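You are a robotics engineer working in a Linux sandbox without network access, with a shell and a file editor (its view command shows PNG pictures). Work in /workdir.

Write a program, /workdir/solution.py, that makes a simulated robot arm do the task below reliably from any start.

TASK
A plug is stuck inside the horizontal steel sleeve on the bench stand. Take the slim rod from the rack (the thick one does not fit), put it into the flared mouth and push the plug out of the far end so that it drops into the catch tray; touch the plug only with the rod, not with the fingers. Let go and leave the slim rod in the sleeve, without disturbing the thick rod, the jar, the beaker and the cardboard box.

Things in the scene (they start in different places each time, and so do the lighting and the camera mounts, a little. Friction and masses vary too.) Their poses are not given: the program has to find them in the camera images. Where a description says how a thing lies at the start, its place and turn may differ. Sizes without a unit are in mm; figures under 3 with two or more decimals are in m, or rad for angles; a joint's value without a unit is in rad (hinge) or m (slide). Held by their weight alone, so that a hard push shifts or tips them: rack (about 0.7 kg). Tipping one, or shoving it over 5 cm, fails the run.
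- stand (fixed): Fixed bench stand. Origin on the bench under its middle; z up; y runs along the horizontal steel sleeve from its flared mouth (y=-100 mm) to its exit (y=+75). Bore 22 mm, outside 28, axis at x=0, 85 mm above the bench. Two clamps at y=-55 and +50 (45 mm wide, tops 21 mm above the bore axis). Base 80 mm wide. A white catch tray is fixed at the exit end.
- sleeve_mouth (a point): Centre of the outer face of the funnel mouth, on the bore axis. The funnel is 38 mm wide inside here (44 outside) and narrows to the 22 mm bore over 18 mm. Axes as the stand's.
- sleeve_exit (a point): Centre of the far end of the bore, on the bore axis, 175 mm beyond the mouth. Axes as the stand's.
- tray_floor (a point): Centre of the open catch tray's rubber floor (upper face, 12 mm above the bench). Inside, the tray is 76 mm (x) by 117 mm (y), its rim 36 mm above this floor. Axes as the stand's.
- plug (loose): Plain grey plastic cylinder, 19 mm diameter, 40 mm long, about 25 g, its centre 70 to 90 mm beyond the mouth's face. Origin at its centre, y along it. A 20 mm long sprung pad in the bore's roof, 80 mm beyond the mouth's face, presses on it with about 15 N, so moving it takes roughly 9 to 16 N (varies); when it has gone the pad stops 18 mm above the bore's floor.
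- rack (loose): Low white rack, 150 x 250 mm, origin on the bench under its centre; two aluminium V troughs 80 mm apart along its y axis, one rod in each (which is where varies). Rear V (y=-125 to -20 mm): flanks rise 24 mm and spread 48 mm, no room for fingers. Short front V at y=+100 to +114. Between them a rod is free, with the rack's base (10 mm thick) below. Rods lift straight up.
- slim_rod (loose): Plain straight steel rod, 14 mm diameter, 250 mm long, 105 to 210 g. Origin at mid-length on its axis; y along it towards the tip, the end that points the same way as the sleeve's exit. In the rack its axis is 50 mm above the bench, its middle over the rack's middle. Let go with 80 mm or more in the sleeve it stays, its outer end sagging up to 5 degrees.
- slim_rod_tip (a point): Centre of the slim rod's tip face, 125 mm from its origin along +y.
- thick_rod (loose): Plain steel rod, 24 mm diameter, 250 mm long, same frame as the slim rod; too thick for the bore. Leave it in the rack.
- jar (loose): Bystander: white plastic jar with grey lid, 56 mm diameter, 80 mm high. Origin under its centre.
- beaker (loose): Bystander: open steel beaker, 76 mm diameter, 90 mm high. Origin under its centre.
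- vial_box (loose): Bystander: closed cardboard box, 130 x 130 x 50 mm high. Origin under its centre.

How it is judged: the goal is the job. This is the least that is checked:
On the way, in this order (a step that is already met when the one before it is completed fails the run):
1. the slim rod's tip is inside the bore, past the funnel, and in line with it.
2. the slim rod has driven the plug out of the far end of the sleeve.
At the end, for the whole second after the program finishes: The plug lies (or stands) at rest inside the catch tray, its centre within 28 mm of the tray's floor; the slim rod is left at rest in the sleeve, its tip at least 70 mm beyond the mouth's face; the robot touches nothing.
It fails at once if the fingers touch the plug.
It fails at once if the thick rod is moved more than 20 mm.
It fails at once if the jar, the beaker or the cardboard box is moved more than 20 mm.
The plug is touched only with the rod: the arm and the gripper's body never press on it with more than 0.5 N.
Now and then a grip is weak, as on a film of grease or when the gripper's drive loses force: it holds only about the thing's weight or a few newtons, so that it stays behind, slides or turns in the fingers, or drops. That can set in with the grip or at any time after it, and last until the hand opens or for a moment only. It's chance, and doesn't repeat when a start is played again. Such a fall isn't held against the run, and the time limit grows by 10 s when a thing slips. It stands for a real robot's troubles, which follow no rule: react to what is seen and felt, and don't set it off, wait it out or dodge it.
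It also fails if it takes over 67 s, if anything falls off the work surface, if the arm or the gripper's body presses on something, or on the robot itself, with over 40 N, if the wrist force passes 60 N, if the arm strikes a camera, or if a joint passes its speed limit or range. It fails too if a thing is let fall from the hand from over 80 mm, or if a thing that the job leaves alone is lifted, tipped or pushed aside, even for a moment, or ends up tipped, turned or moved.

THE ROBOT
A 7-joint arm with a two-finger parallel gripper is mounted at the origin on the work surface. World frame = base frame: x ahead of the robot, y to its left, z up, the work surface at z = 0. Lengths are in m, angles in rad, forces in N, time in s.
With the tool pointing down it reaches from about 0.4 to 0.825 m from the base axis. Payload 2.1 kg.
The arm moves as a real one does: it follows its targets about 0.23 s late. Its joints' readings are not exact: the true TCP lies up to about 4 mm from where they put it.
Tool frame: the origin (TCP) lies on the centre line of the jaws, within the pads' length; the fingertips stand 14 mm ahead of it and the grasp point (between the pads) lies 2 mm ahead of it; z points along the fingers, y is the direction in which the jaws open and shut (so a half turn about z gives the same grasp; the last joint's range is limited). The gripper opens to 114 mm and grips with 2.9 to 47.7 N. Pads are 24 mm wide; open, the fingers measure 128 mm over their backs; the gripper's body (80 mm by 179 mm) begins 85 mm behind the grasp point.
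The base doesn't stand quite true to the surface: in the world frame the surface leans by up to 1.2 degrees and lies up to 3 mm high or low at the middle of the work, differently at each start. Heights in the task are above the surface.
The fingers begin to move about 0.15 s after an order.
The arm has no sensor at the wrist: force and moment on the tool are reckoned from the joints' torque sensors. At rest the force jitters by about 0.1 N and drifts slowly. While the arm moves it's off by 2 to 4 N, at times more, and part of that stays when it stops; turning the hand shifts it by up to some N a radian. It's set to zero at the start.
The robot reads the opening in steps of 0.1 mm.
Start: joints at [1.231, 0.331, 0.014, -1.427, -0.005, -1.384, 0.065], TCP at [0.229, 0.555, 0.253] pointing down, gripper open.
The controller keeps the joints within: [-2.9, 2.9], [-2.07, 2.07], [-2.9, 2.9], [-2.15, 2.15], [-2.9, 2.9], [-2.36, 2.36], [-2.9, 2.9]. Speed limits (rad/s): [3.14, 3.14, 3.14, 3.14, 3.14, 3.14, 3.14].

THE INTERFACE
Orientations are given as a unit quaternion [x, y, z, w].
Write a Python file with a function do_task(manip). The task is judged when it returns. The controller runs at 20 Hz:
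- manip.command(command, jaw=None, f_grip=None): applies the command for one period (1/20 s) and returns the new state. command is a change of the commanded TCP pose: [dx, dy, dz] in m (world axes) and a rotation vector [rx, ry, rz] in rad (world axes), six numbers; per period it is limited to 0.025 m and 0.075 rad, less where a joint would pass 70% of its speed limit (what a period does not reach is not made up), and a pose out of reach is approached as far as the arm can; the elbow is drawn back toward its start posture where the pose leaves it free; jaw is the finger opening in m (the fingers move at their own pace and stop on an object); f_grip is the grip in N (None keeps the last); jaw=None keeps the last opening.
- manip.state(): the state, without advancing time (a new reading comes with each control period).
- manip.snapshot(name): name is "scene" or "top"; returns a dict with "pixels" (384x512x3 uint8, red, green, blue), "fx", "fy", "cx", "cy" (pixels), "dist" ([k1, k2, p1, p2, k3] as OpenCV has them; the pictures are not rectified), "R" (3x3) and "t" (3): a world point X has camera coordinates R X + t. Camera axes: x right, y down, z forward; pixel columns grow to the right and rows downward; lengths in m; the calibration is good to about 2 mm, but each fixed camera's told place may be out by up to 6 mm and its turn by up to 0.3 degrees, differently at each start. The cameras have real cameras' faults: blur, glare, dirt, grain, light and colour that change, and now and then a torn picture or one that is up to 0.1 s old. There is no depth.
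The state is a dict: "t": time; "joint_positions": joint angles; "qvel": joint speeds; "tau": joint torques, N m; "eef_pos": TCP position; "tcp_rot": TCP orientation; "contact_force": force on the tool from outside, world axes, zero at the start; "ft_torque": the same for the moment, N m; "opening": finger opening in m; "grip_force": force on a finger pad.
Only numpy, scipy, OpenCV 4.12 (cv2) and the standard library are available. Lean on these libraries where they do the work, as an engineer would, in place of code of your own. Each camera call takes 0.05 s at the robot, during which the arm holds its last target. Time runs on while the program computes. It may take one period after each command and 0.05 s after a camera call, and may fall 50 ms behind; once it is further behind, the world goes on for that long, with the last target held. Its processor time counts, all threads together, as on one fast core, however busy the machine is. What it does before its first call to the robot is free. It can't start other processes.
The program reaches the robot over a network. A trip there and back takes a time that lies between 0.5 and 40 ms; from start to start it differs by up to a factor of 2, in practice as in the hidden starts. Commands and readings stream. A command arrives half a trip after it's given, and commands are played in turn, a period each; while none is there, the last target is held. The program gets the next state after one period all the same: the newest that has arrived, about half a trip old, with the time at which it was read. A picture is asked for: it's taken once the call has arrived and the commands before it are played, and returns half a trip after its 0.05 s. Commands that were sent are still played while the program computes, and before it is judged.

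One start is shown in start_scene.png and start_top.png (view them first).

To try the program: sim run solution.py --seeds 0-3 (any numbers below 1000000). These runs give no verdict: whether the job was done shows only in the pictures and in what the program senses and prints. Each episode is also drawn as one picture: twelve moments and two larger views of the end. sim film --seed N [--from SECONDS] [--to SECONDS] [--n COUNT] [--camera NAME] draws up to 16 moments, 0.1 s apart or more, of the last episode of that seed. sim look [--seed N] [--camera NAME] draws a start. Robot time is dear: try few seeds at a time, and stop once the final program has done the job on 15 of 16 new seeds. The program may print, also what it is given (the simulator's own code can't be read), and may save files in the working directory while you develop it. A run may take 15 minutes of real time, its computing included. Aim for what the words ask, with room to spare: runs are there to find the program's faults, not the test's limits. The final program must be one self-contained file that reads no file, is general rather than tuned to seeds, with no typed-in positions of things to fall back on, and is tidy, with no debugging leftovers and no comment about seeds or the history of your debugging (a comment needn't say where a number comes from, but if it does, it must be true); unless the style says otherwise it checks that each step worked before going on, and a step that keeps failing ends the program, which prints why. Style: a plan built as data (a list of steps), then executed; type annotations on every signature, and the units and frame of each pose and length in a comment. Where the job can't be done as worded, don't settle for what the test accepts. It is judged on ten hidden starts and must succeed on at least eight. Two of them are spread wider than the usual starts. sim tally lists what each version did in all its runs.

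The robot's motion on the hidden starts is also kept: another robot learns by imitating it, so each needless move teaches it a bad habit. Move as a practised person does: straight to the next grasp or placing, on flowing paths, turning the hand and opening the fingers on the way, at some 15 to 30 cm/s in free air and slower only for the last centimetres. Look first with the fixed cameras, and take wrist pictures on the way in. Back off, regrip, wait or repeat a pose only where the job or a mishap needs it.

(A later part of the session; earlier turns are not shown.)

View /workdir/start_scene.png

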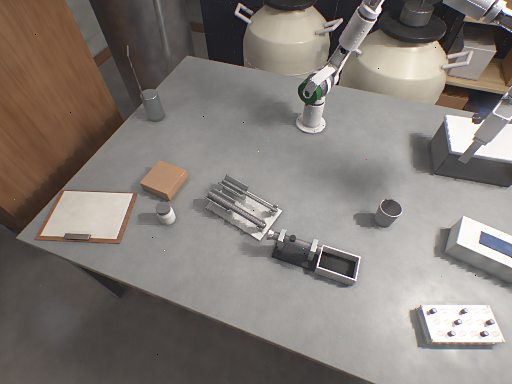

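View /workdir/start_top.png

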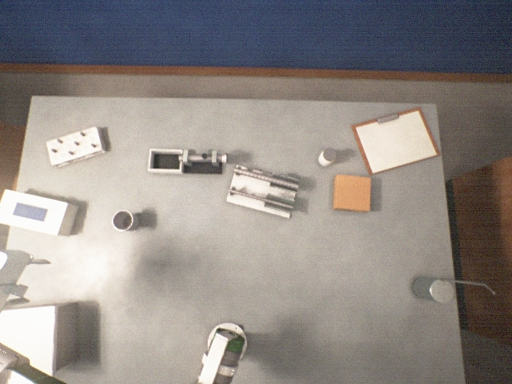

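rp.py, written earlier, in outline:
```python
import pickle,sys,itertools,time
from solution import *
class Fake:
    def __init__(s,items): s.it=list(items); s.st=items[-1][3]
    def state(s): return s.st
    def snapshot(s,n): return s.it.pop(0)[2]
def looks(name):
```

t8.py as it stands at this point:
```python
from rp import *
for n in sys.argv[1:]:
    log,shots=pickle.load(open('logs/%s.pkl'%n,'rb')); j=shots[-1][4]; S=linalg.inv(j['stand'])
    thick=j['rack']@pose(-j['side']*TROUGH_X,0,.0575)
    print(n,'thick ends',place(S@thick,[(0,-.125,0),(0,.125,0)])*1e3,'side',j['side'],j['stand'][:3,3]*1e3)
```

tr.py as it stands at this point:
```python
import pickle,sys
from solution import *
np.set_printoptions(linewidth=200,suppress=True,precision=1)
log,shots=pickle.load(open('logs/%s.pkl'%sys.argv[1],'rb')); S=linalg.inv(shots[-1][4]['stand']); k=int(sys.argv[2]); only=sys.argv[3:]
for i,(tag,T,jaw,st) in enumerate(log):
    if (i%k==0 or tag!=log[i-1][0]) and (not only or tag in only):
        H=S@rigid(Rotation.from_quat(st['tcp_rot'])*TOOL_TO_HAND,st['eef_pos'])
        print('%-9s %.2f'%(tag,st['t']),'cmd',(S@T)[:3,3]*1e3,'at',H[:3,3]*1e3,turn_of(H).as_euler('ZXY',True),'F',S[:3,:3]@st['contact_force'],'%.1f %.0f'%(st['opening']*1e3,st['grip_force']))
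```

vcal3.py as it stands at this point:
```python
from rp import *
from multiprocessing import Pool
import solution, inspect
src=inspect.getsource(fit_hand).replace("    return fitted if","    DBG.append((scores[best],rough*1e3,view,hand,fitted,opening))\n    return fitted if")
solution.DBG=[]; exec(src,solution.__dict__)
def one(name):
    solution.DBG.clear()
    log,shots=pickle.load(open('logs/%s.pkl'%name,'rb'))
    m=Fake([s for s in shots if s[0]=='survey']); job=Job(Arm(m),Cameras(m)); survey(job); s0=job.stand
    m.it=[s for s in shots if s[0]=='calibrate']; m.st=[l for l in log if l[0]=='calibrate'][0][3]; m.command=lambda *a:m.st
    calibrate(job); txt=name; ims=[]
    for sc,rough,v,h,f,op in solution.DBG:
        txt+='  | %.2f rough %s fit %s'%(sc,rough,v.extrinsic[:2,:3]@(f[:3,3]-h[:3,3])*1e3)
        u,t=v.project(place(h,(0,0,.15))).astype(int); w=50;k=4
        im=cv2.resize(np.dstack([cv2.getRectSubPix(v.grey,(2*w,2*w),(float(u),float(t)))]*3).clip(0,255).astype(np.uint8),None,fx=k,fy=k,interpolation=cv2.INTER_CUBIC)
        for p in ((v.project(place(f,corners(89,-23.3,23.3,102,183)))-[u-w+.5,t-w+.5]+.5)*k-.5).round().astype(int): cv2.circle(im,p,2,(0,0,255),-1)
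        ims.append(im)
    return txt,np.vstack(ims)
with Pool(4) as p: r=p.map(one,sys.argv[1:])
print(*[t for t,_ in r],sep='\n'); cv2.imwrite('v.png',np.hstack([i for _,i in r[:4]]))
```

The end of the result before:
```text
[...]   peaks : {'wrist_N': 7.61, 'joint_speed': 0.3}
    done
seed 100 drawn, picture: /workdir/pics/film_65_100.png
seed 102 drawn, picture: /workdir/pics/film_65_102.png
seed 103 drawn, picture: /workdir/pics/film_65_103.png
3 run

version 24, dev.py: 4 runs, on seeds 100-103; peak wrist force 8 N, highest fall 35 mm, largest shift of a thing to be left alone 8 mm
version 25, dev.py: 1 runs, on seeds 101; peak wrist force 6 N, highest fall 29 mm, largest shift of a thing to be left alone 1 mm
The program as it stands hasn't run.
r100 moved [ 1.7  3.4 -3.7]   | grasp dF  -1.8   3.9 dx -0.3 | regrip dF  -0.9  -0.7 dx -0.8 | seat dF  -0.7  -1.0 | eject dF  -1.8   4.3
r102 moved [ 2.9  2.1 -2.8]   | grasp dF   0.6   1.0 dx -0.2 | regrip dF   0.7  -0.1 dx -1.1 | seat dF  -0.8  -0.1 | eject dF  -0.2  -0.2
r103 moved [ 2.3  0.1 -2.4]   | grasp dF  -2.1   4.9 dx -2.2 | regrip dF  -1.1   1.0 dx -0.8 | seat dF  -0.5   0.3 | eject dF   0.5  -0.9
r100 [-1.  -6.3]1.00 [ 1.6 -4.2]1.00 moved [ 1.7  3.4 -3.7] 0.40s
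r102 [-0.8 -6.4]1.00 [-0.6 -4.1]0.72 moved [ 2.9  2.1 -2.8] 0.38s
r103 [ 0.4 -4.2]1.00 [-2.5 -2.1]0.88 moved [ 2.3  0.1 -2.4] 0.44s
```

```bash
cd /workdir && export OMP_NUM_THREADS=1 OPENBLAS_NUM_THREADS=1; cat > t10.py <<'X'
from rp import *
rows=[]
for n in sys.argv[1:]:
    L=list(looks(n)); o=[]
    for tag,V,arm,j in L:
        if tag not in('aim','eject'): continue
        for v in V:
            u,t=v.project(place(j['stand'],(0,-.22,0))).astype(int); sl=np.s_[t-60:t+50,u-80:u+80]
            im=np.dstack([v.backdrop[sl],v.backdrop[sl],v.grey[sl]])
            o.append(cv2.resize(im.clip(0,255).astype(np.uint8),None,fx=3,fy=3,interpolation=cv2.INTER_CUBIC))
    rows.append(np.hstack(o[:4]))
cv2.imwrite('z.png',np.vstack(rows))
X
python3 t10.py r100 r102 r103; python3 t8.py r100 r102 r103
```

View /workdir/z.png

```text
r100 thick ends [[ -11.2 -438.9   57.5]
 [  15.1 -190.2   57.5]] side -1 [571.5 199.9  -4.5]
r102 thick ends [[-179.2 -403.5   57.5]
 [ -56.9 -185.4   57.5]] side -1 [585.7  58.5  -0.7]
r103 thick ends [[-178.  -408.6   57.5]
 [-214.8 -161.3   57.5]] side 1 [653.9 168.   -1.9]
```

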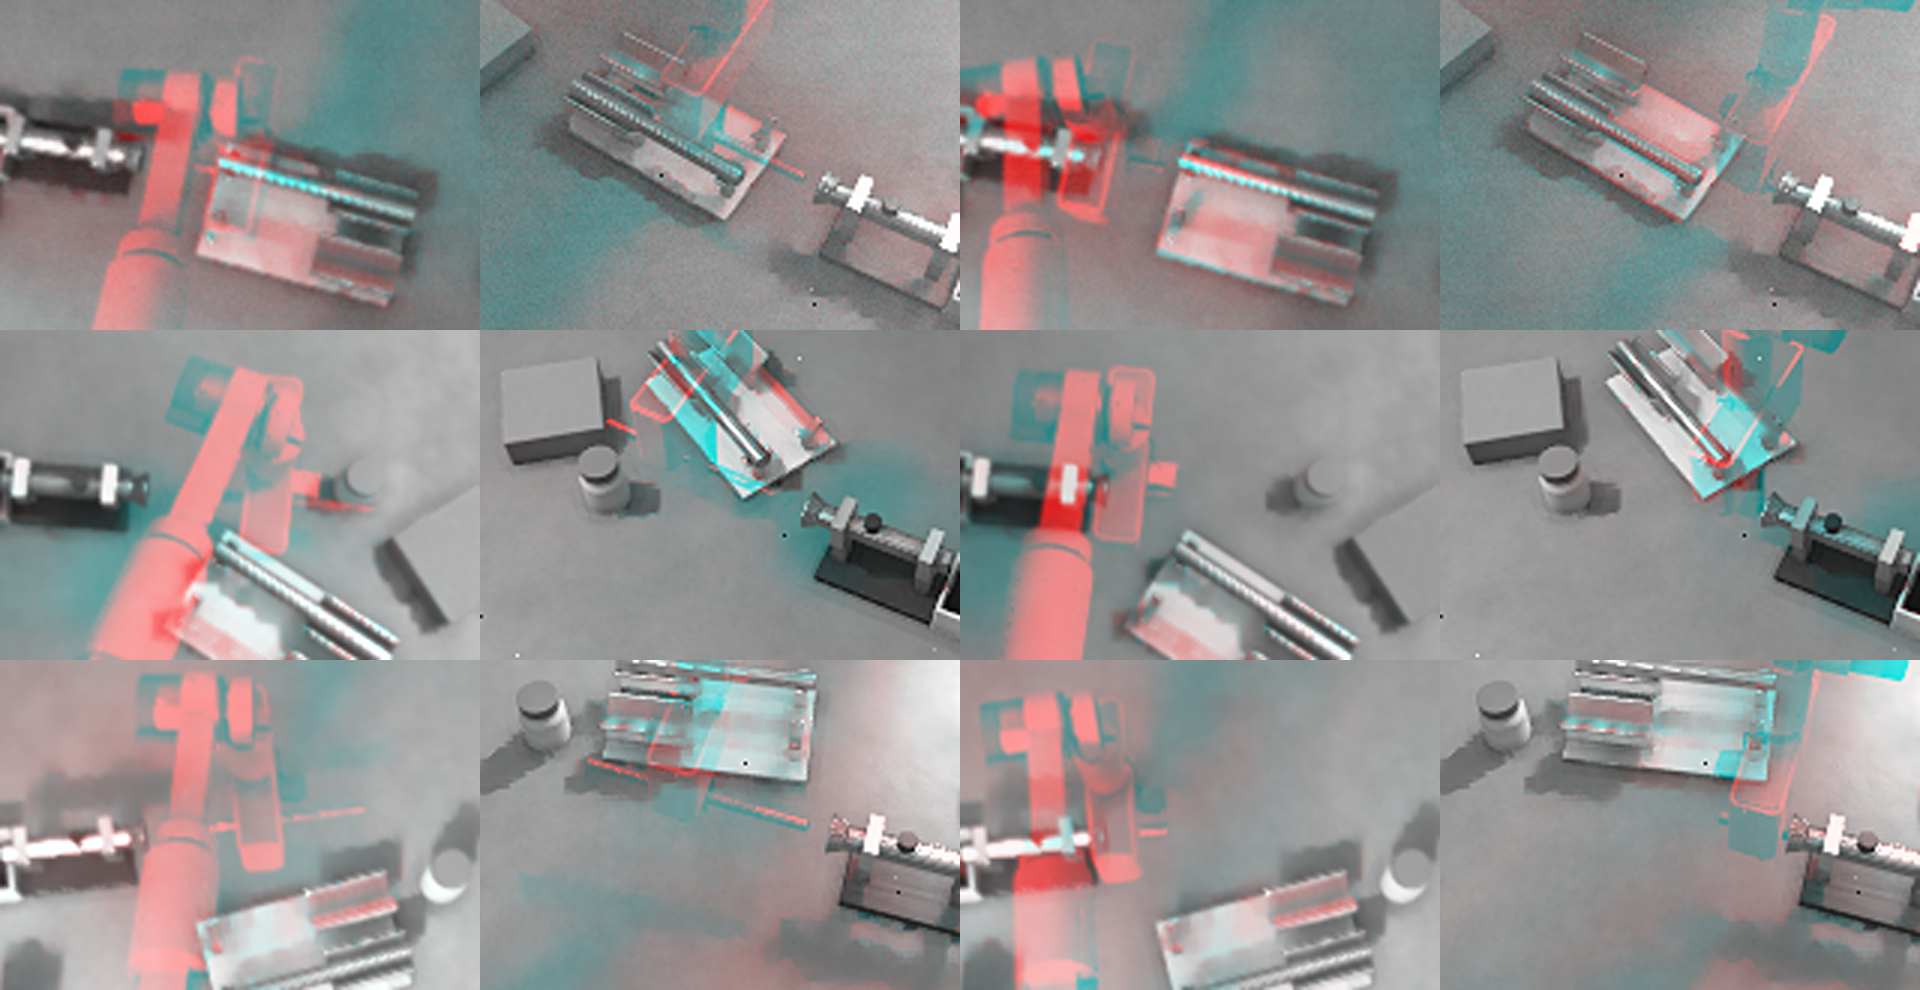

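```bash
cd /workdir && export OMP_NUM_THREADS=1 OPENBLAS_NUM_THREADS=1; cat > t11.py <<'X'
from rp import *
for n in sys.argv[1:]:
    log,shots=pickle.load(open('logs/%s.pkl'%n,'rb')); j=shots[-1][4]; R=linalg.inv(j['rack']@pose(j['side']*TROUGH_X,0,TROUGH_Z))
    i0=[i for i,l in enumerate(log) if l[0]=='carry'][0]; print(n,'side',j['side'],j['rack'][:3,3]*1e3)
    for tag,T,jaw,st in log[i0-8:i0+16]:
        H=R@rigid(Rotation.from_quat(st['tcp_rot'])*TOOL_TO_HAND,st['eef_pos'])
        print('%-6s %.2f'%(tag,st['t']),'cmd',(R@T)[:3,3]*1e3,'at',H[:3,3]*1e3,turn_of(H).as_euler('ZXY',True),'F',R[:3,:3]@st['contact_force'],'%.1f %.0f'%(st['opening']*1e3,st['grip_force']))
X
python3 t11.py r100 r103
```

```text
r100 side -1 [ 491.4 -102.3   -4. ]
grasp  5.86 cmd [0. 3. 5.] at [-0.4  2.6  5.9] [-0.2 -0.   0. ] F [-0.   1.   0.4] 44.0 0
grasp  5.91 cmd [0. 3. 5.] at [-0.4  2.6  5.5] [-0.2  0.   0. ] F [0.2 0.9 0.4] 41.1 0
grasp  5.96 cmd [0. 3. 5.] at [-0.3  2.7  5.2] [-0.2  0.  -0. ] F [0.5 0.9 0.5] 35.6 0
grasp  6.01 cmd [0. 3. 5.] at [-0.3  2.8  5. ] [-0.2  0.  -0. ] F [0.1 1.1 0.5] 29.3 0
grasp  6.06 cmd [0. 3. 5.] at [-0.3  2.9  4.8] [-0.2  0.  -0. ] F [0.5 1.1 0.9] 22.8 0
grasp  6.11 cmd [0. 3. 5.] at [-0.4  2.8  4.6] [-0.2  0.   0. ] F [0.6 1.2 1.1] 16.1 0
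grasp  6.16 cmd [0. 3. 5.] at [-0.7  2.8  4.6] [ 0.1 -0.   0.1] F [-1.2  1.1  2.8] 13.1 45
grasp  6.21 cmd [0. 3. 5.] at [-0.7  2.9  4.5] [ 0.1 -0.1  0.1] F [-1.2  0.8  3.6] 13.1 45
carry  6.26 cmd [0. 3. 5.] at [-0.7  2.9  4.5] [ 0.1 -0.   0.1] F [-1.6  0.9  5.2] 13.1 45
carry  6.31 cmd [-0.   3.   5.7] at [-0.7  2.9  4.5] [ 0.  -0.   0.1] F [-2.   1.   6.8] 13.1 45
carry  6.36 cmd [-0.   3.   7.9] at [-0.7  2.9  4.5] [ 0.  -0.1  0.1] F [-2.3  0.9  7.3] 13.1 45
carry  6.41 cmd [-0.   3.  11.5] at [-0.7  2.9  4.6] [ 0.  -0.1  0.1] F [-1.8  0.5  2.7] 13.1 45
carry  6.46 cmd [-0.   3.  16.5] at [-0.7  3.1  5.1] [-0.1 -0.   0.1] F [-0.9  2.2 -0.2] 13.1 45
carry  6.51 cmd [-0.  3. 23.] at [-1.   3.2  6.5] [-0.3 -0.   0.1] F [ 0.2  1.8 -0.3] 13.1 45
carry  6.56 cmd [ 0.   3.  30.9] at [-1.7  2.8  9.3] [-0.5 -0.   0.1] F [ 0.2  1.  -0.8] 13.1 45
carry  6.61 cmd [ 1.1  4.  40.1] at [-2.9  2.6 13.9] [-0.5 -0.   0.3] F [-0.6  0.9 -0.8] 13.1 45
carry  6.66 cmd [ 5.3  8.1 48.8] at [-4.   2.4 20.2] [-0.5 -0.   0.6] F [-0.5  1.4 -0.3] 13.1 45
carry  6.71 cmd [12.3 15.1 52.6] at [-1.9  2.8 27.3] [-0.7 -0.1  0.5] F [-0.7 -0.4 -1.2] 13.1 45
carry  6.76 cmd [20.  22.7 52.6] at [ 1.3  4.8 34.3] [-0.7 -0.   0.4] F [-1.4 -1.  -0.9] 13.1 45
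carry  6.81 cmd [27.4 30.  51.9] at [ 5.9  7.7 39.8] [-0.6 -0.1  0.3] F [-1.6 -0.3 -1.2] 13.1 45
carry  6.86 cmd [34.3 36.8 51.3] at [11.6 12.8 44.6] [-0.4 -0.1  0.1] F [-1.5  1.  -0.6] 13.1 45
carry  6.91 cmd [40.5 43.  50.7] at [18.1 18.7 47.7] [-0.1 -0.2 -0.1] F [ 0.6  0.8 -0.9] 13.1 45
carry  6.96 cmd [46.2 48.6 50.1] at [24.2 24.9 49.4] [ 0.3 -0.4 -0.1] F [-0.1  0.5 -0. ] 13.1 45
carry  7.01 cmd [51.3 53.6 49.7] at [30.1 31.  50.2] [ 0.7 -0.6 -0.1] F [ 0.4  1.  -0.3] 13.1 45
r103 side 1 [ 528.2 -126.4   -3.3]
grasp  5.89 cmd [-0.  3.  5.] at [-0.4  3.1  5.9] [-0.1  0.   0. ] F [-1.   1.1  0.7] 44.0 0
grasp  5.94 cmd [-0.  3.  5.] at [-0.4  3.   5.5] [-0.1 -0.   0. ] F [-0.7  1.1  1.3] 41.1 0
grasp  5.99 cmd [-0.  3.  5.] at [-0.4  2.9  5. ] [-0.1  0.   0. ] F [-0.4  1.1  0.8] 35.6 0
grasp  6.04 cmd [-0.  3.  5.] at [-0.5  2.9  4.7] [-0.1  0.   0. ] F [-0.3  1.   0.5] 29.3 0
grasp  6.09 cmd [-0.  3.  5.] at [-0.6  2.9  4.3] [-0.1  0.   0. ] F [-0.5  1.   0.2] 22.8 0
grasp  6.14 cmd [-0.  3.  5.] at [-1.8  3.1  4.1] [-0.   0.1  0.3] F [-0.7 -0.2  0.9] 16.1 0
grasp  6.19 cmd [-0.  3.  5.] at [-2.7  3.6  3.9] [0.  0.2 0.4] F [-1.2  0.9  4.3] 13.1 45
grasp  6.24 cmd [-0.  3.  5.] at [-2.7  3.7  3.8] [0.1 0.2 0.5] F [-2.5  0.8  5.8] 13.1 45
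carry  6.29 cmd [-0.  3.  5.] at [-2.7  3.6  3.9] [0.  0.2 0.5] F [-2.8  1.6  6. ] 13.1 45
carry  6.34 cmd [0.  3.  5.7] at [-2.7  3.7  3.9] [0.  0.2 0.5] F [-2.8  1.4  5.8] 13.1 45
carry  6.39 cmd [0.  3.  7.9] at [-2.7  3.6  3.9] [0.  0.2 0.5] F [-2.7  1.3  4.5] 13.1 45
carry  6.44 cmd [ 0.   3.  11.6] at [-2.6  3.6  4. ] [0.  0.2 0.4] F [-2.2  1.   1.3] 13.1 45
carry  6.49 cmd [ 0.   3.  16.7] at [-2.2  3.6  4.5] [-0.1  0.1  0.3] F [-0.9  0.6 -1.6] 13.1 45
carry  6.54 cmd [ 0.1  3.1 23.3] at [-2.1  3.5  6.1] [-0.3  0.1  0.3] F [-0.7 -0.6 -2.5] 13.1 45
carry  6.59 cmd [ 0.1  3.1 31.4] at [-2.   3.4  8.9] [-0.4  0.1  0.2] F [-1.  -0.7 -3.2] 13.1 45
carry  6.64 cmd [ 1.3  3.2 40.8] at [-2.4  3.5 13.7] [-0.4  0.1  0.2] F [-0.3  0.9 -2. ] 13.1 45
carry  6.69 cmd [ 6.7  3.7 49.9] at [-2.7  3.7 20.3] [-0.3  0.2  0.3] F [-1.2  0.3 -3.5] 13.1 45
carry  6.74 cmd [16.5  4.6 54.2] at [-2.4  3.9 27.9] [-0.4  0.3  0.5] F [-1.9  1.4 -1.9] 13.1 45
carry  6.79 cmd [27.3  5.6 54.4] at [ 1.7  2.6 35.3] [-0.6  0.1  0.4] F [ 0.8  1.2 -1.5] 13.1 45
carry  6.84 cmd [38.1  6.6 53.6] at [ 7.3  1.9 41.7] [-0.8  0.   0.2] F [ 0.1  1.3 -1.9] 13.1 45
carry  6.89 cmd [48.9  7.5 52.9] at [14.5  2.  47.1] [-1.1 -0.1  0.1] F [-0.5  0.7 -0.8] 13.1 45
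carry  6.94 cmd [59.5  8.5 52.1] at [23.3  2.3 50.5] [-1.5 -0.3 -0. ] F [-0.5 -0.  -2.1] 13.1 45
carry  6.99 cmd [69.2  9.4 51.5] at [32.3  3.1 52.2] [-1.9 -0.4 -0. ] F [ 0.1  1.2 -1.9] 13.1 45
carry  7.04 cmd [78.2 10.2 50.8] at [41.8  4.  52.9] [-2.3 -0.5 -0. ] F [-0.8  0.1 -1.1] 13.1 45
```

```bash
cd /workdir && export OMP_NUM_THREADS=1 OPENBLAS_NUM_THREADS=1; cat > t12.py <<'X'
from rp import *
from multiprocessing import Pool
def one(n):
    log,shots=pickle.load(open('logs/%s.pkl'%n,'rb')); j=shots[-1][4]
    res=[]
    for tag in('survey','eject'):
        g=[s for s in shots if s[0]==tag][:6 if tag=='survey' else 2]
        if not g: return n
        c=Cameras(Fake(g)); c.corrections=shots[-1][5]; V=c.look(len(g)//2)
        f=lambda p:j['rack']@pose(p[0],p[1],yaw=p[2])
        r=[]
        for v in V:
            T,_=fit_shape(v,rack_shape(j['side'],tag=='survey'),f,np.zeros(3),np.array([.0015,.0015,.015]),(1.0,.7,.4)); T=linalg.inv(j['rack'])@T; r.append([T[0,3]*1e3,T[1,3]*1e3,yaw_of(T)/DEG])
        res.append(np.array(r))
    return '%s first %s %s moved %s %s'%(n,*res[0],*(res[1]-res[0]))
with Pool(4) as p: print(*p.map(one,sys.argv[1:]),sep='\n')
X
python3 t12.py r100 r101 r102 r103 r005 r006 r007 r008 r009 r010 r011 r012 r013 r014 e021 g019 h018 h023; python3 vcal3.py r100 2>&1 | tail -3
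```

```text
r100 first [-0.8  1.1 -0.1] [ 0.9 -0.9  0.1] moved [ 3.   0.4 -1.8] [ 3.8  7.2 -1.4]
r101 first [ 0.  -0.9  0. ] [ 0.2  0.9 -0. ] moved [-0.5  0.2 -0.5] [ 0.9  1.6 -0.6]
r102 first [-0.4 -0.6 -0. ] [1.1 2.8 0. ] moved [ 0.7 -2.1  0.2] [-5.5 -0.4 -0.4]
r103 first [-0.8 -0.1  0.2] [ 1.2  0.4 -0.2] moved [-0.6  0.  -0.4] [0.1 3.9 1.3]
r005 first [-1.4  1.1 -0.3] [ 1.8 -0.9  0.4] moved [ 1.3 -0.4 -0.7] [ 2.1 -0.3 -0.3]
r006 first [-0.8 -1.1  0. ] [1.2 1.3 0. ] moved [ 0.4 -0.3  0. ] [ 0.3 -0.3  0.2]
r007 first [ 0.7 -0.7 -0.3] [-0.8  0.7  0.4] moved [-0.3 -0.4 -1.1] [ 0.2  0.  -0.4]
r008 first [-0.5 -1.1  0.2] [ 0.8  2.1 -0.2] moved [-0.5 -0.5 -0.3] [-0.1 -0.2  0.1]
r009 first [-0.8  0.5 -0.2] [ 0.8 -0.8  0.1] moved [-1.4 -0.1 -0.1] [-0.5  0.4 -0.2]
r010 first [-0.9  0.  -0.3] [ 1.1 -0.1  0.4] moved [ 1.1  0.2 -0.4] [-1.1  1.3  0.6]
r011 first [-1.8  0.5  0.5] [ 2.5  0.7 -0.6] moved [-1.6 -1.8 -0.7] [-1.  -0.5  0.4]
r012 first [-1.2 -0.5  0.2] [ 2.2  1.5 -0.3] moved [ 0.   0.1 -0.5] [ 0.6  0.8 -0. ]
r013 first [-1.1  0.2 -0.1] [ 1.7 -0.1  0.3] moved [0.4 0.9 0.5] [-8.5 -1.4 -0.2]
r014 first [ 0.  -0.9 -0.2] [0.1 1.2 0.4] moved [-2.5 -8.8  0.6] [ 3.1  1.6 -0.3]
e021 first [ 0.1 -0.5  0. ] [-0.   0.5 -0. ] moved [ 2.3  0.4 -0.6] [ 2.2 -0.3 -0.3]
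g019 first [-1.7 -0.4  0.1] [2.4 0.3 0.3] moved [-1.2  1.5 -0.6] [ 1.2 -0.4 -0. ]
h018 first [-0.7 -0.5  0. ] [ 1.3  0.8 -0.1] moved [0.4 0.  0. ] [-0.4  0.7  0.1]
h023 first [ 0.5 -0.8  0. ] [-1.4  0.4 -0. ] moved [ 4.6 -4.5  0.6] [-0.6  0.3  0.2]
    raise self._value
ValueError: need at least one array to concatenate
```

```bash
cd /workdir && export OMP_NUM_THREADS=1 OPENBLAS_NUM_THREADS=1; sed -i 's/"    return fitted if","    DBG/"    return fitted,","    DBG/; s/\\n    return fitted if")/\\n    return fitted,")/' vcal3.py; python3 vcal3.py r100 e021 r005 r103
```

View /workdir/v.png

```text
r100  | 1.60 rough [-0.8 -5.7] fit [-1.  -6.3]  | 1.64 rough [ 1.7 -3.2] fit [ 1.6 -4.2]
e021  | 1.31 rough [-0.1 -2.2] fit [ 0.6 -3.2]  | 0.63 rough [-0.4 -4.6] fit [-2.6 -2.5]
r005  | 1.37 rough [ 0.6 -5. ] fit [ 0.4 -4.7]  | 1.48 rough [ 0.3 -1.1] fit [-0.3 -1. ]
r103  | 1.25 rough [ 1.3 -5. ] fit [ 0.4 -4.2]  | 0.88 rough [-3.2 -1.1] fit [-2.5 -2.1]
```

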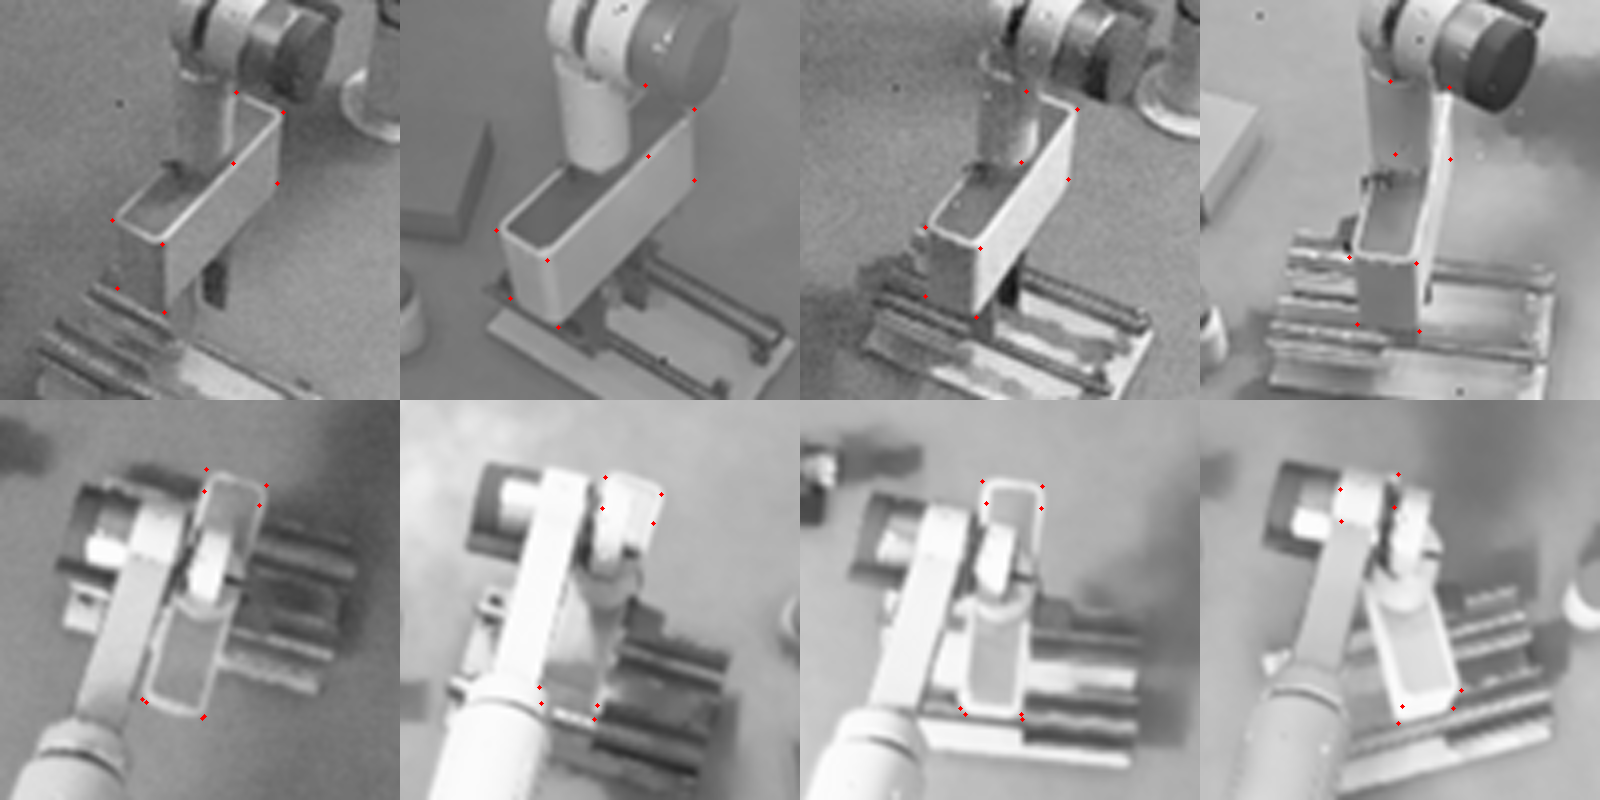

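```bash
cd /workdir && export OMP_NUM_THREADS=1 OPENBLAS_NUM_THREADS=1; sim film --seed 100 --from 5.9 --to 7.1 --n 4 --camera top; ls -t pics | head -2; python3 -c "
import cv2,glob,os
f=max(glob.glob('/workdir/pics/*'),key=os.path.getmtime); print(cv2.imread(f).shape)"
```

```text
picture: /workdir/pics/part_3_100.png
part_3_100.png
film_65_103.png
(900, 1200, 3)
```

View /workdir/pics/part_3_100.png

```bash
cd /workdir && export OMP_NUM_THREADS=1 OPENBLAS_NUM_THREADS=1; sim film --seed 100 --from 5.9 --to 6.5 --n 4 --camera top; python3 - <<'X'
import cv2,numpy as np
def fr(f):
    a=cv2.imread(f); return [a[r*450:(r+1)*450,c*600:(c+1)*600] for r in(0,1) for c in(0,1)]
A=fr('pics/part_3_100.png'); B=fr('pics/part_4_100.png')
seq=[B[0],B[1],B[2],B[3],A[2],A[3]]
g=[cv2.cvtColor(s,cv2.COLOR_BGR2GRAY) for s in seq]
o=[cv2.resize(np.dstack([g[0],g[0],x])[170:290,220:360],None,fx=4,fy=4,interpolation=cv2.INTER_CUBIC) for x in g]
cv2.imwrite('z.png',np.vstack([np.hstack(o[:3]),np.hstack(o[3:])]))
X
```

View /workdir/z.png

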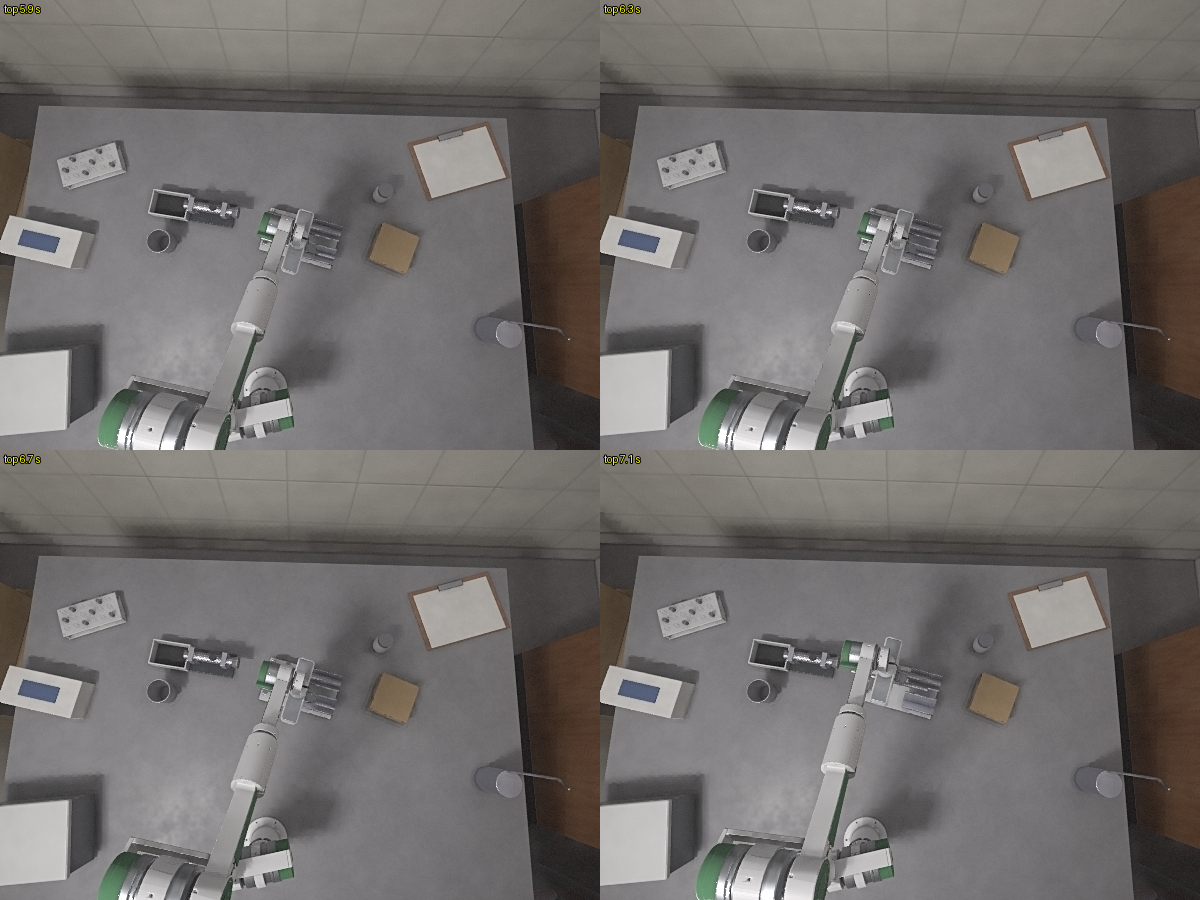

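```text
picture: /workdir/pics/part_4_100.png
```

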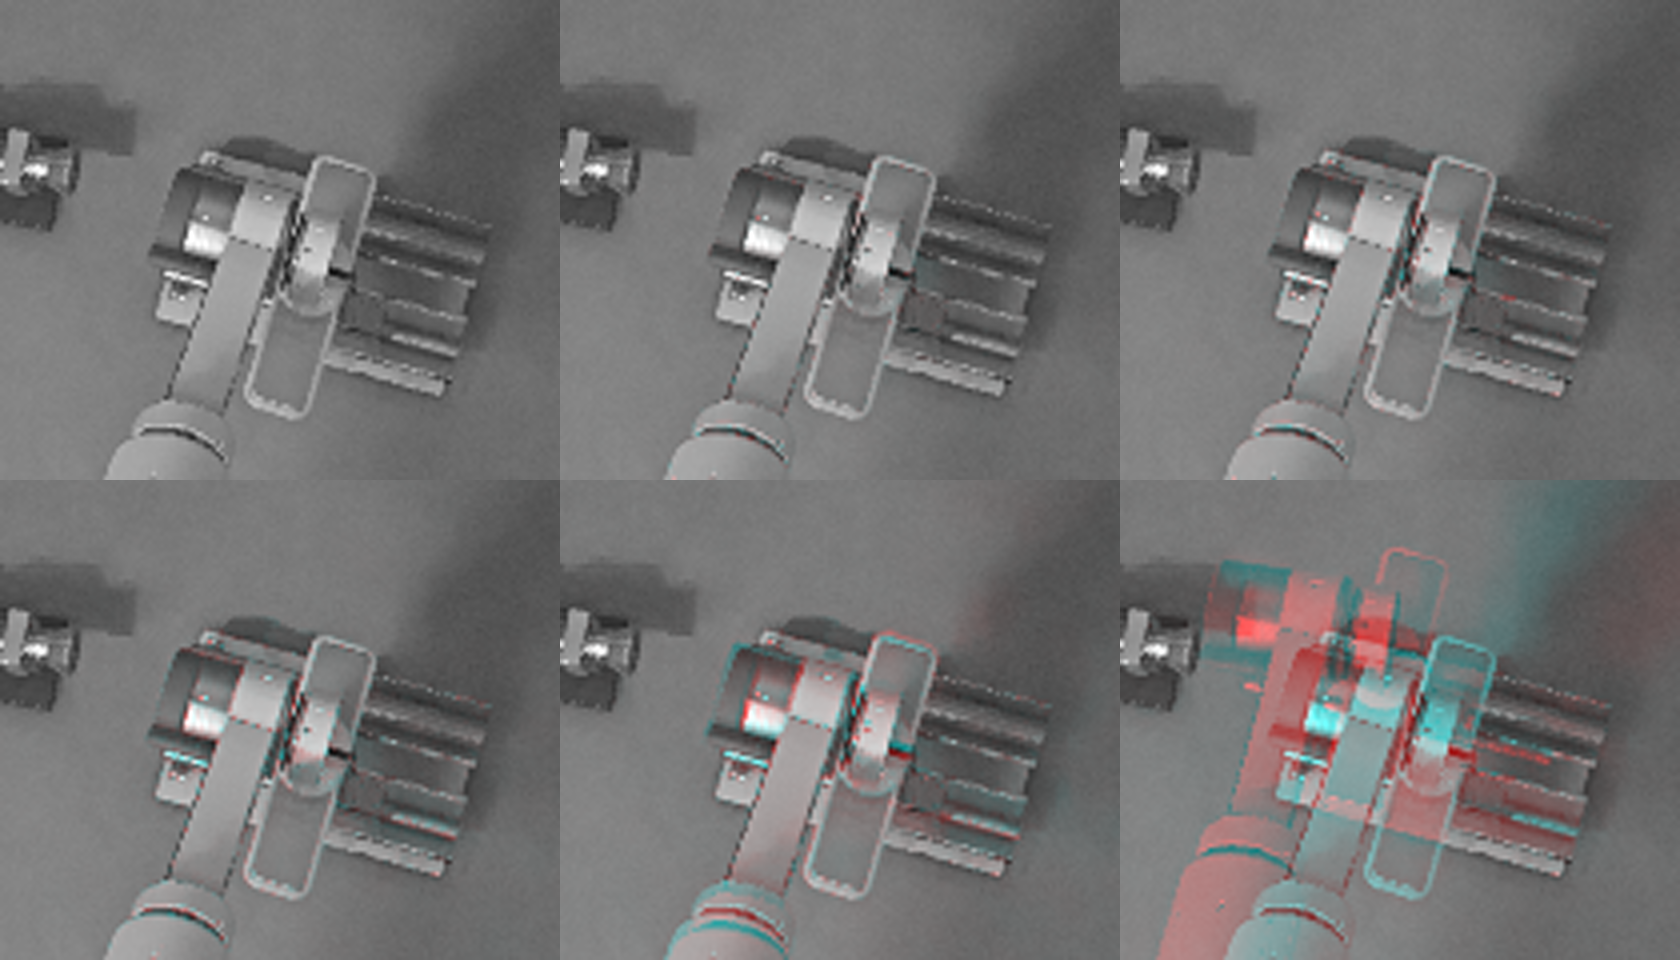

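```bash
cd /workdir && export OMP_NUM_THREADS=1 OPENBLAS_NUM_THREADS=1; sim film --seed 100 --from 0 --to 15.6 --n 4 --camera top; sim film --seed 100 --from 10.2 --to 13.2 --n 4 --camera top; python3 - <<'X'
import cv2,numpy as np
def fr(f):
    a=cv2.imread(f); return [a[r*450:(r+1)*450,c*600:(c+1)*600] for r in(0,1) for c in(0,1)]
A=fr('pics/part_5_100.png'); B=fr('pics/part_6_100.png')
seq=[A[0],*B,A[3]]
g=[cv2.cvtColor(s,cv2.COLOR_BGR2GRAY) for s in seq]
o=[cv2.resize(np.dstack([g[0],g[0],x])[170:290,220:360],None,fx=4,fy=4,interpolation=cv2.INTER_CUBIC) for x in g]
cv2.imwrite('z.png',np.vstack([np.hstack(o[:3]),np.hstack(o[3:])]))
X
python3 tr.py r100 2 regrip eject | cut -c1-140
```

View /workdir/z.png

```text
picture: /workdir/pics/part_5_100.png
picture: /workdir/pics/part_6_100.png
regrip    10.12 cmd [   0.  -139.    86.5] at [  -1.2 -137.9   86.6] [-0.2 -0.2  0.3] F [-1.2 -0.  -1.6] 13.1 45
regrip    10.22 cmd [   0.  -139.    86.5] at [  -0.6 -138.4   86.2] [-0.4  0.3  0.1] F [-0.8  1.1 -2.3] 13.1 45
regrip    10.32 cmd [   0.  -139.    86.5] at [  -0.2 -138.8   86.7] [-0.3  0.4  0. ] F [-0.8  1.9  0.4] 21.5 0
regrip    10.43 cmd [  -0.  -141.9   86.2] at [  -0.1 -138.9   86.6] [-0.3  0.5 -0. ] F [-1.2  1.5  1. ] 27.2 0
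regrip    10.53 cmd [  -0.  -150.6   85.5] at [  -0.6 -139.3   86.3] [-0.   0.6 -0. ] F [-0.2  1.7  1.1] 27.9 0
regrip    10.62 cmd [  -0.  -164.4   84.7] at [  -0.6 -145.1   85.6] [ 0.   0.6 -0. ] F [0.4 2.6 1.3] 28.0 0
regrip    10.72 cmd [  -0.  -179.1   85.2] at [  -0.6 -154.7   84.8] [0.1 0.8 0. ] F [0.9 0.5 0.3] 28.0 0
regrip    10.82 cmd [  -0.  -192.6   85.7] at [  -0.4 -168.2   84.7] [0.1 0.9 0. ] F [-0.1  1.4  0.9] 28.0 0
regrip    10.93 cmd [  -0.  -202.7   85.8] at [  -0.2 -182.5   85. ] [-0.1  1.   0. ] F [-1.2  1.3  1.2] 28.0 0
regrip    11.03 cmd [  -0.  -209.4   85.9] at [   0.1 -195.9   85.3] [-0.3  1.1  0. ] F [-0.2  2.2  1.8] 28.0 0
regrip    11.12 cmd [  -0.  -212.8   85.9] at [  -0.1 -204.6   85.4] [-0.4  1.2  0. ] F [0.1 2.  0.7] 28.0 0
regrip    11.22 cmd [  -0.  -213.2   85.9] at [  -0.2 -210.    85.4] [-0.4  1.3  0. ] F [0.  1.  0.2] 28.0 0
regrip    11.32 cmd [  -0.  -213.2   85.9] at [  -0.3 -213.1   85.5] [-0.4  1.3 -0. ] F [ 0.7  1.  -0.1] 28.0 0
regrip    11.43 cmd [  -0.  -213.2   85.9] at [  -2.2 -213.6   85.1] [-0.4  1.4  0.3] F [-2.4  0.3  1.1] 19.7 2
regrip    11.53 cmd [  -0.  -213.2   85.9] at [  -1.1 -212.8   84.9] [0.3 1.4 0. ] F [ 0.2  1.5 -0. ] 13.0 45
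eject     11.62 cmd [  -0.  -213.2   85.9] at [  -1.1 -212.4   84.9] [0.3 1.4 0.1] F [-0.3  1.1 -0.8] 13.0 45
eject     11.72 cmd [   0.  -208.7   86.3] at [  -0.9 -212.2   85. ] [0.2 1.4 0.1] F [-0.5  1.1 -1.2] 13.0 45
eject     11.82 cmd [  -0.  -201.7   88.2] at [  -0.9 -211.9   85.2] [-0.1  1.3  0.1] F [-1.2  1.4 -1. ] 13.0 45
eject     11.93 cmd [  -0.  -194.6   90.3] at [  -1.7 -209.1   85.7] [-0.4  0.9  0.1] F [-0.3 -0.8 -0.2] 13.0 45
eject     12.03 cmd [  -0.  -187.6   91.1] at [  -1.6 -201.4   87.2] [-0.3  0.6  0.1] F [-1.1 -0.2 -0.9] 13.0 45
eject     12.12 cmd [  -0.  -180.6   91.1] at [  -1.  -193.5   89. ] [-0.2  0.3  0.1] F [-0.3 -0.5 -0.3] 13.0 45
eject     12.22 cmd [   0.  -173.6   91.1] at [  -0.7 -185.3   90.3] [-0.1  0.2 -0. ] F [-0.1  0.4 -1.2] 13.0 45
eject     12.32 cmd [  -0.  -166.6   91.1] at [  -0.5 -177.4   91.4] [-0.   0.1 -0.1] F [-1.  -0.3 -0.9] 13.0 45
eject     12.43 cmd [  -0.  -159.6   91.1] at [  -0.3 -171.2   92.1] [-0.   0.1 -0.2] F [ 0.3  0.7 -0.3] 13.0 45
eject     12.53 cmd [  -0.  -152.6   91.1] at [  -0.3 -164.5   91.9] [-0.1  0.1 -0.1] F [-0.7  0.4 -1.2] 13.0 45
eject     12.62 cmd [  -0.  -145.6   91.1] at [  -0.3 -157.8   91.5] [-0.1  0.  -0.1] F [-0.2  1.8 -1.3] 13.0 45
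eject     12.72 cmd [  -0.  -138.7   91.1] at [  -0.4 -151.    91.1] [-0.1  0.  -0. ] F [ 0.3  0.7 -1.2] 13.0 45
eject     12.82 cmd [  -0.  -133.    91.1] at [  -0.4 -144.2   90.9] [-0.1  0.  -0. ] F [-1.1  0.2 -0.5] 13.0 45
eject     12.93 cmd [  -0.  -128.6   91.1] at [  -0.4 -138.    90.9] [-0.1  0.   0. ] F [-1.6  0.1  0.6] 13.0 45
eject     13.03 cmd [  -0.  -125.5   91.1] at [  -0.4 -132.9   91. ] [-0.1  0.   0. ] F [-0.9  0.3  2.1] 13.0 45
eject     13.12 cmd [  -0.  -123.    91.1] at [  -0.3 -129.    91.1] [-0.1  0.  -0. ] F [-2.4  0.2  3. ] 13.0 45
eject     13.22 cmd [  -0.  -125.    91.1] at [  -0.3 -126.    91.1] [-0.1  0.  -0. ] F [-1.7 -0.6  3.1] 13.0 45
eject     13.32 cmd [   0.  -125.1   90. ] at [  -0.3 -125.    91. ] [-0.1  0.  -0. ] F [-2.3 -0.1  2.8] 13.0 45
```

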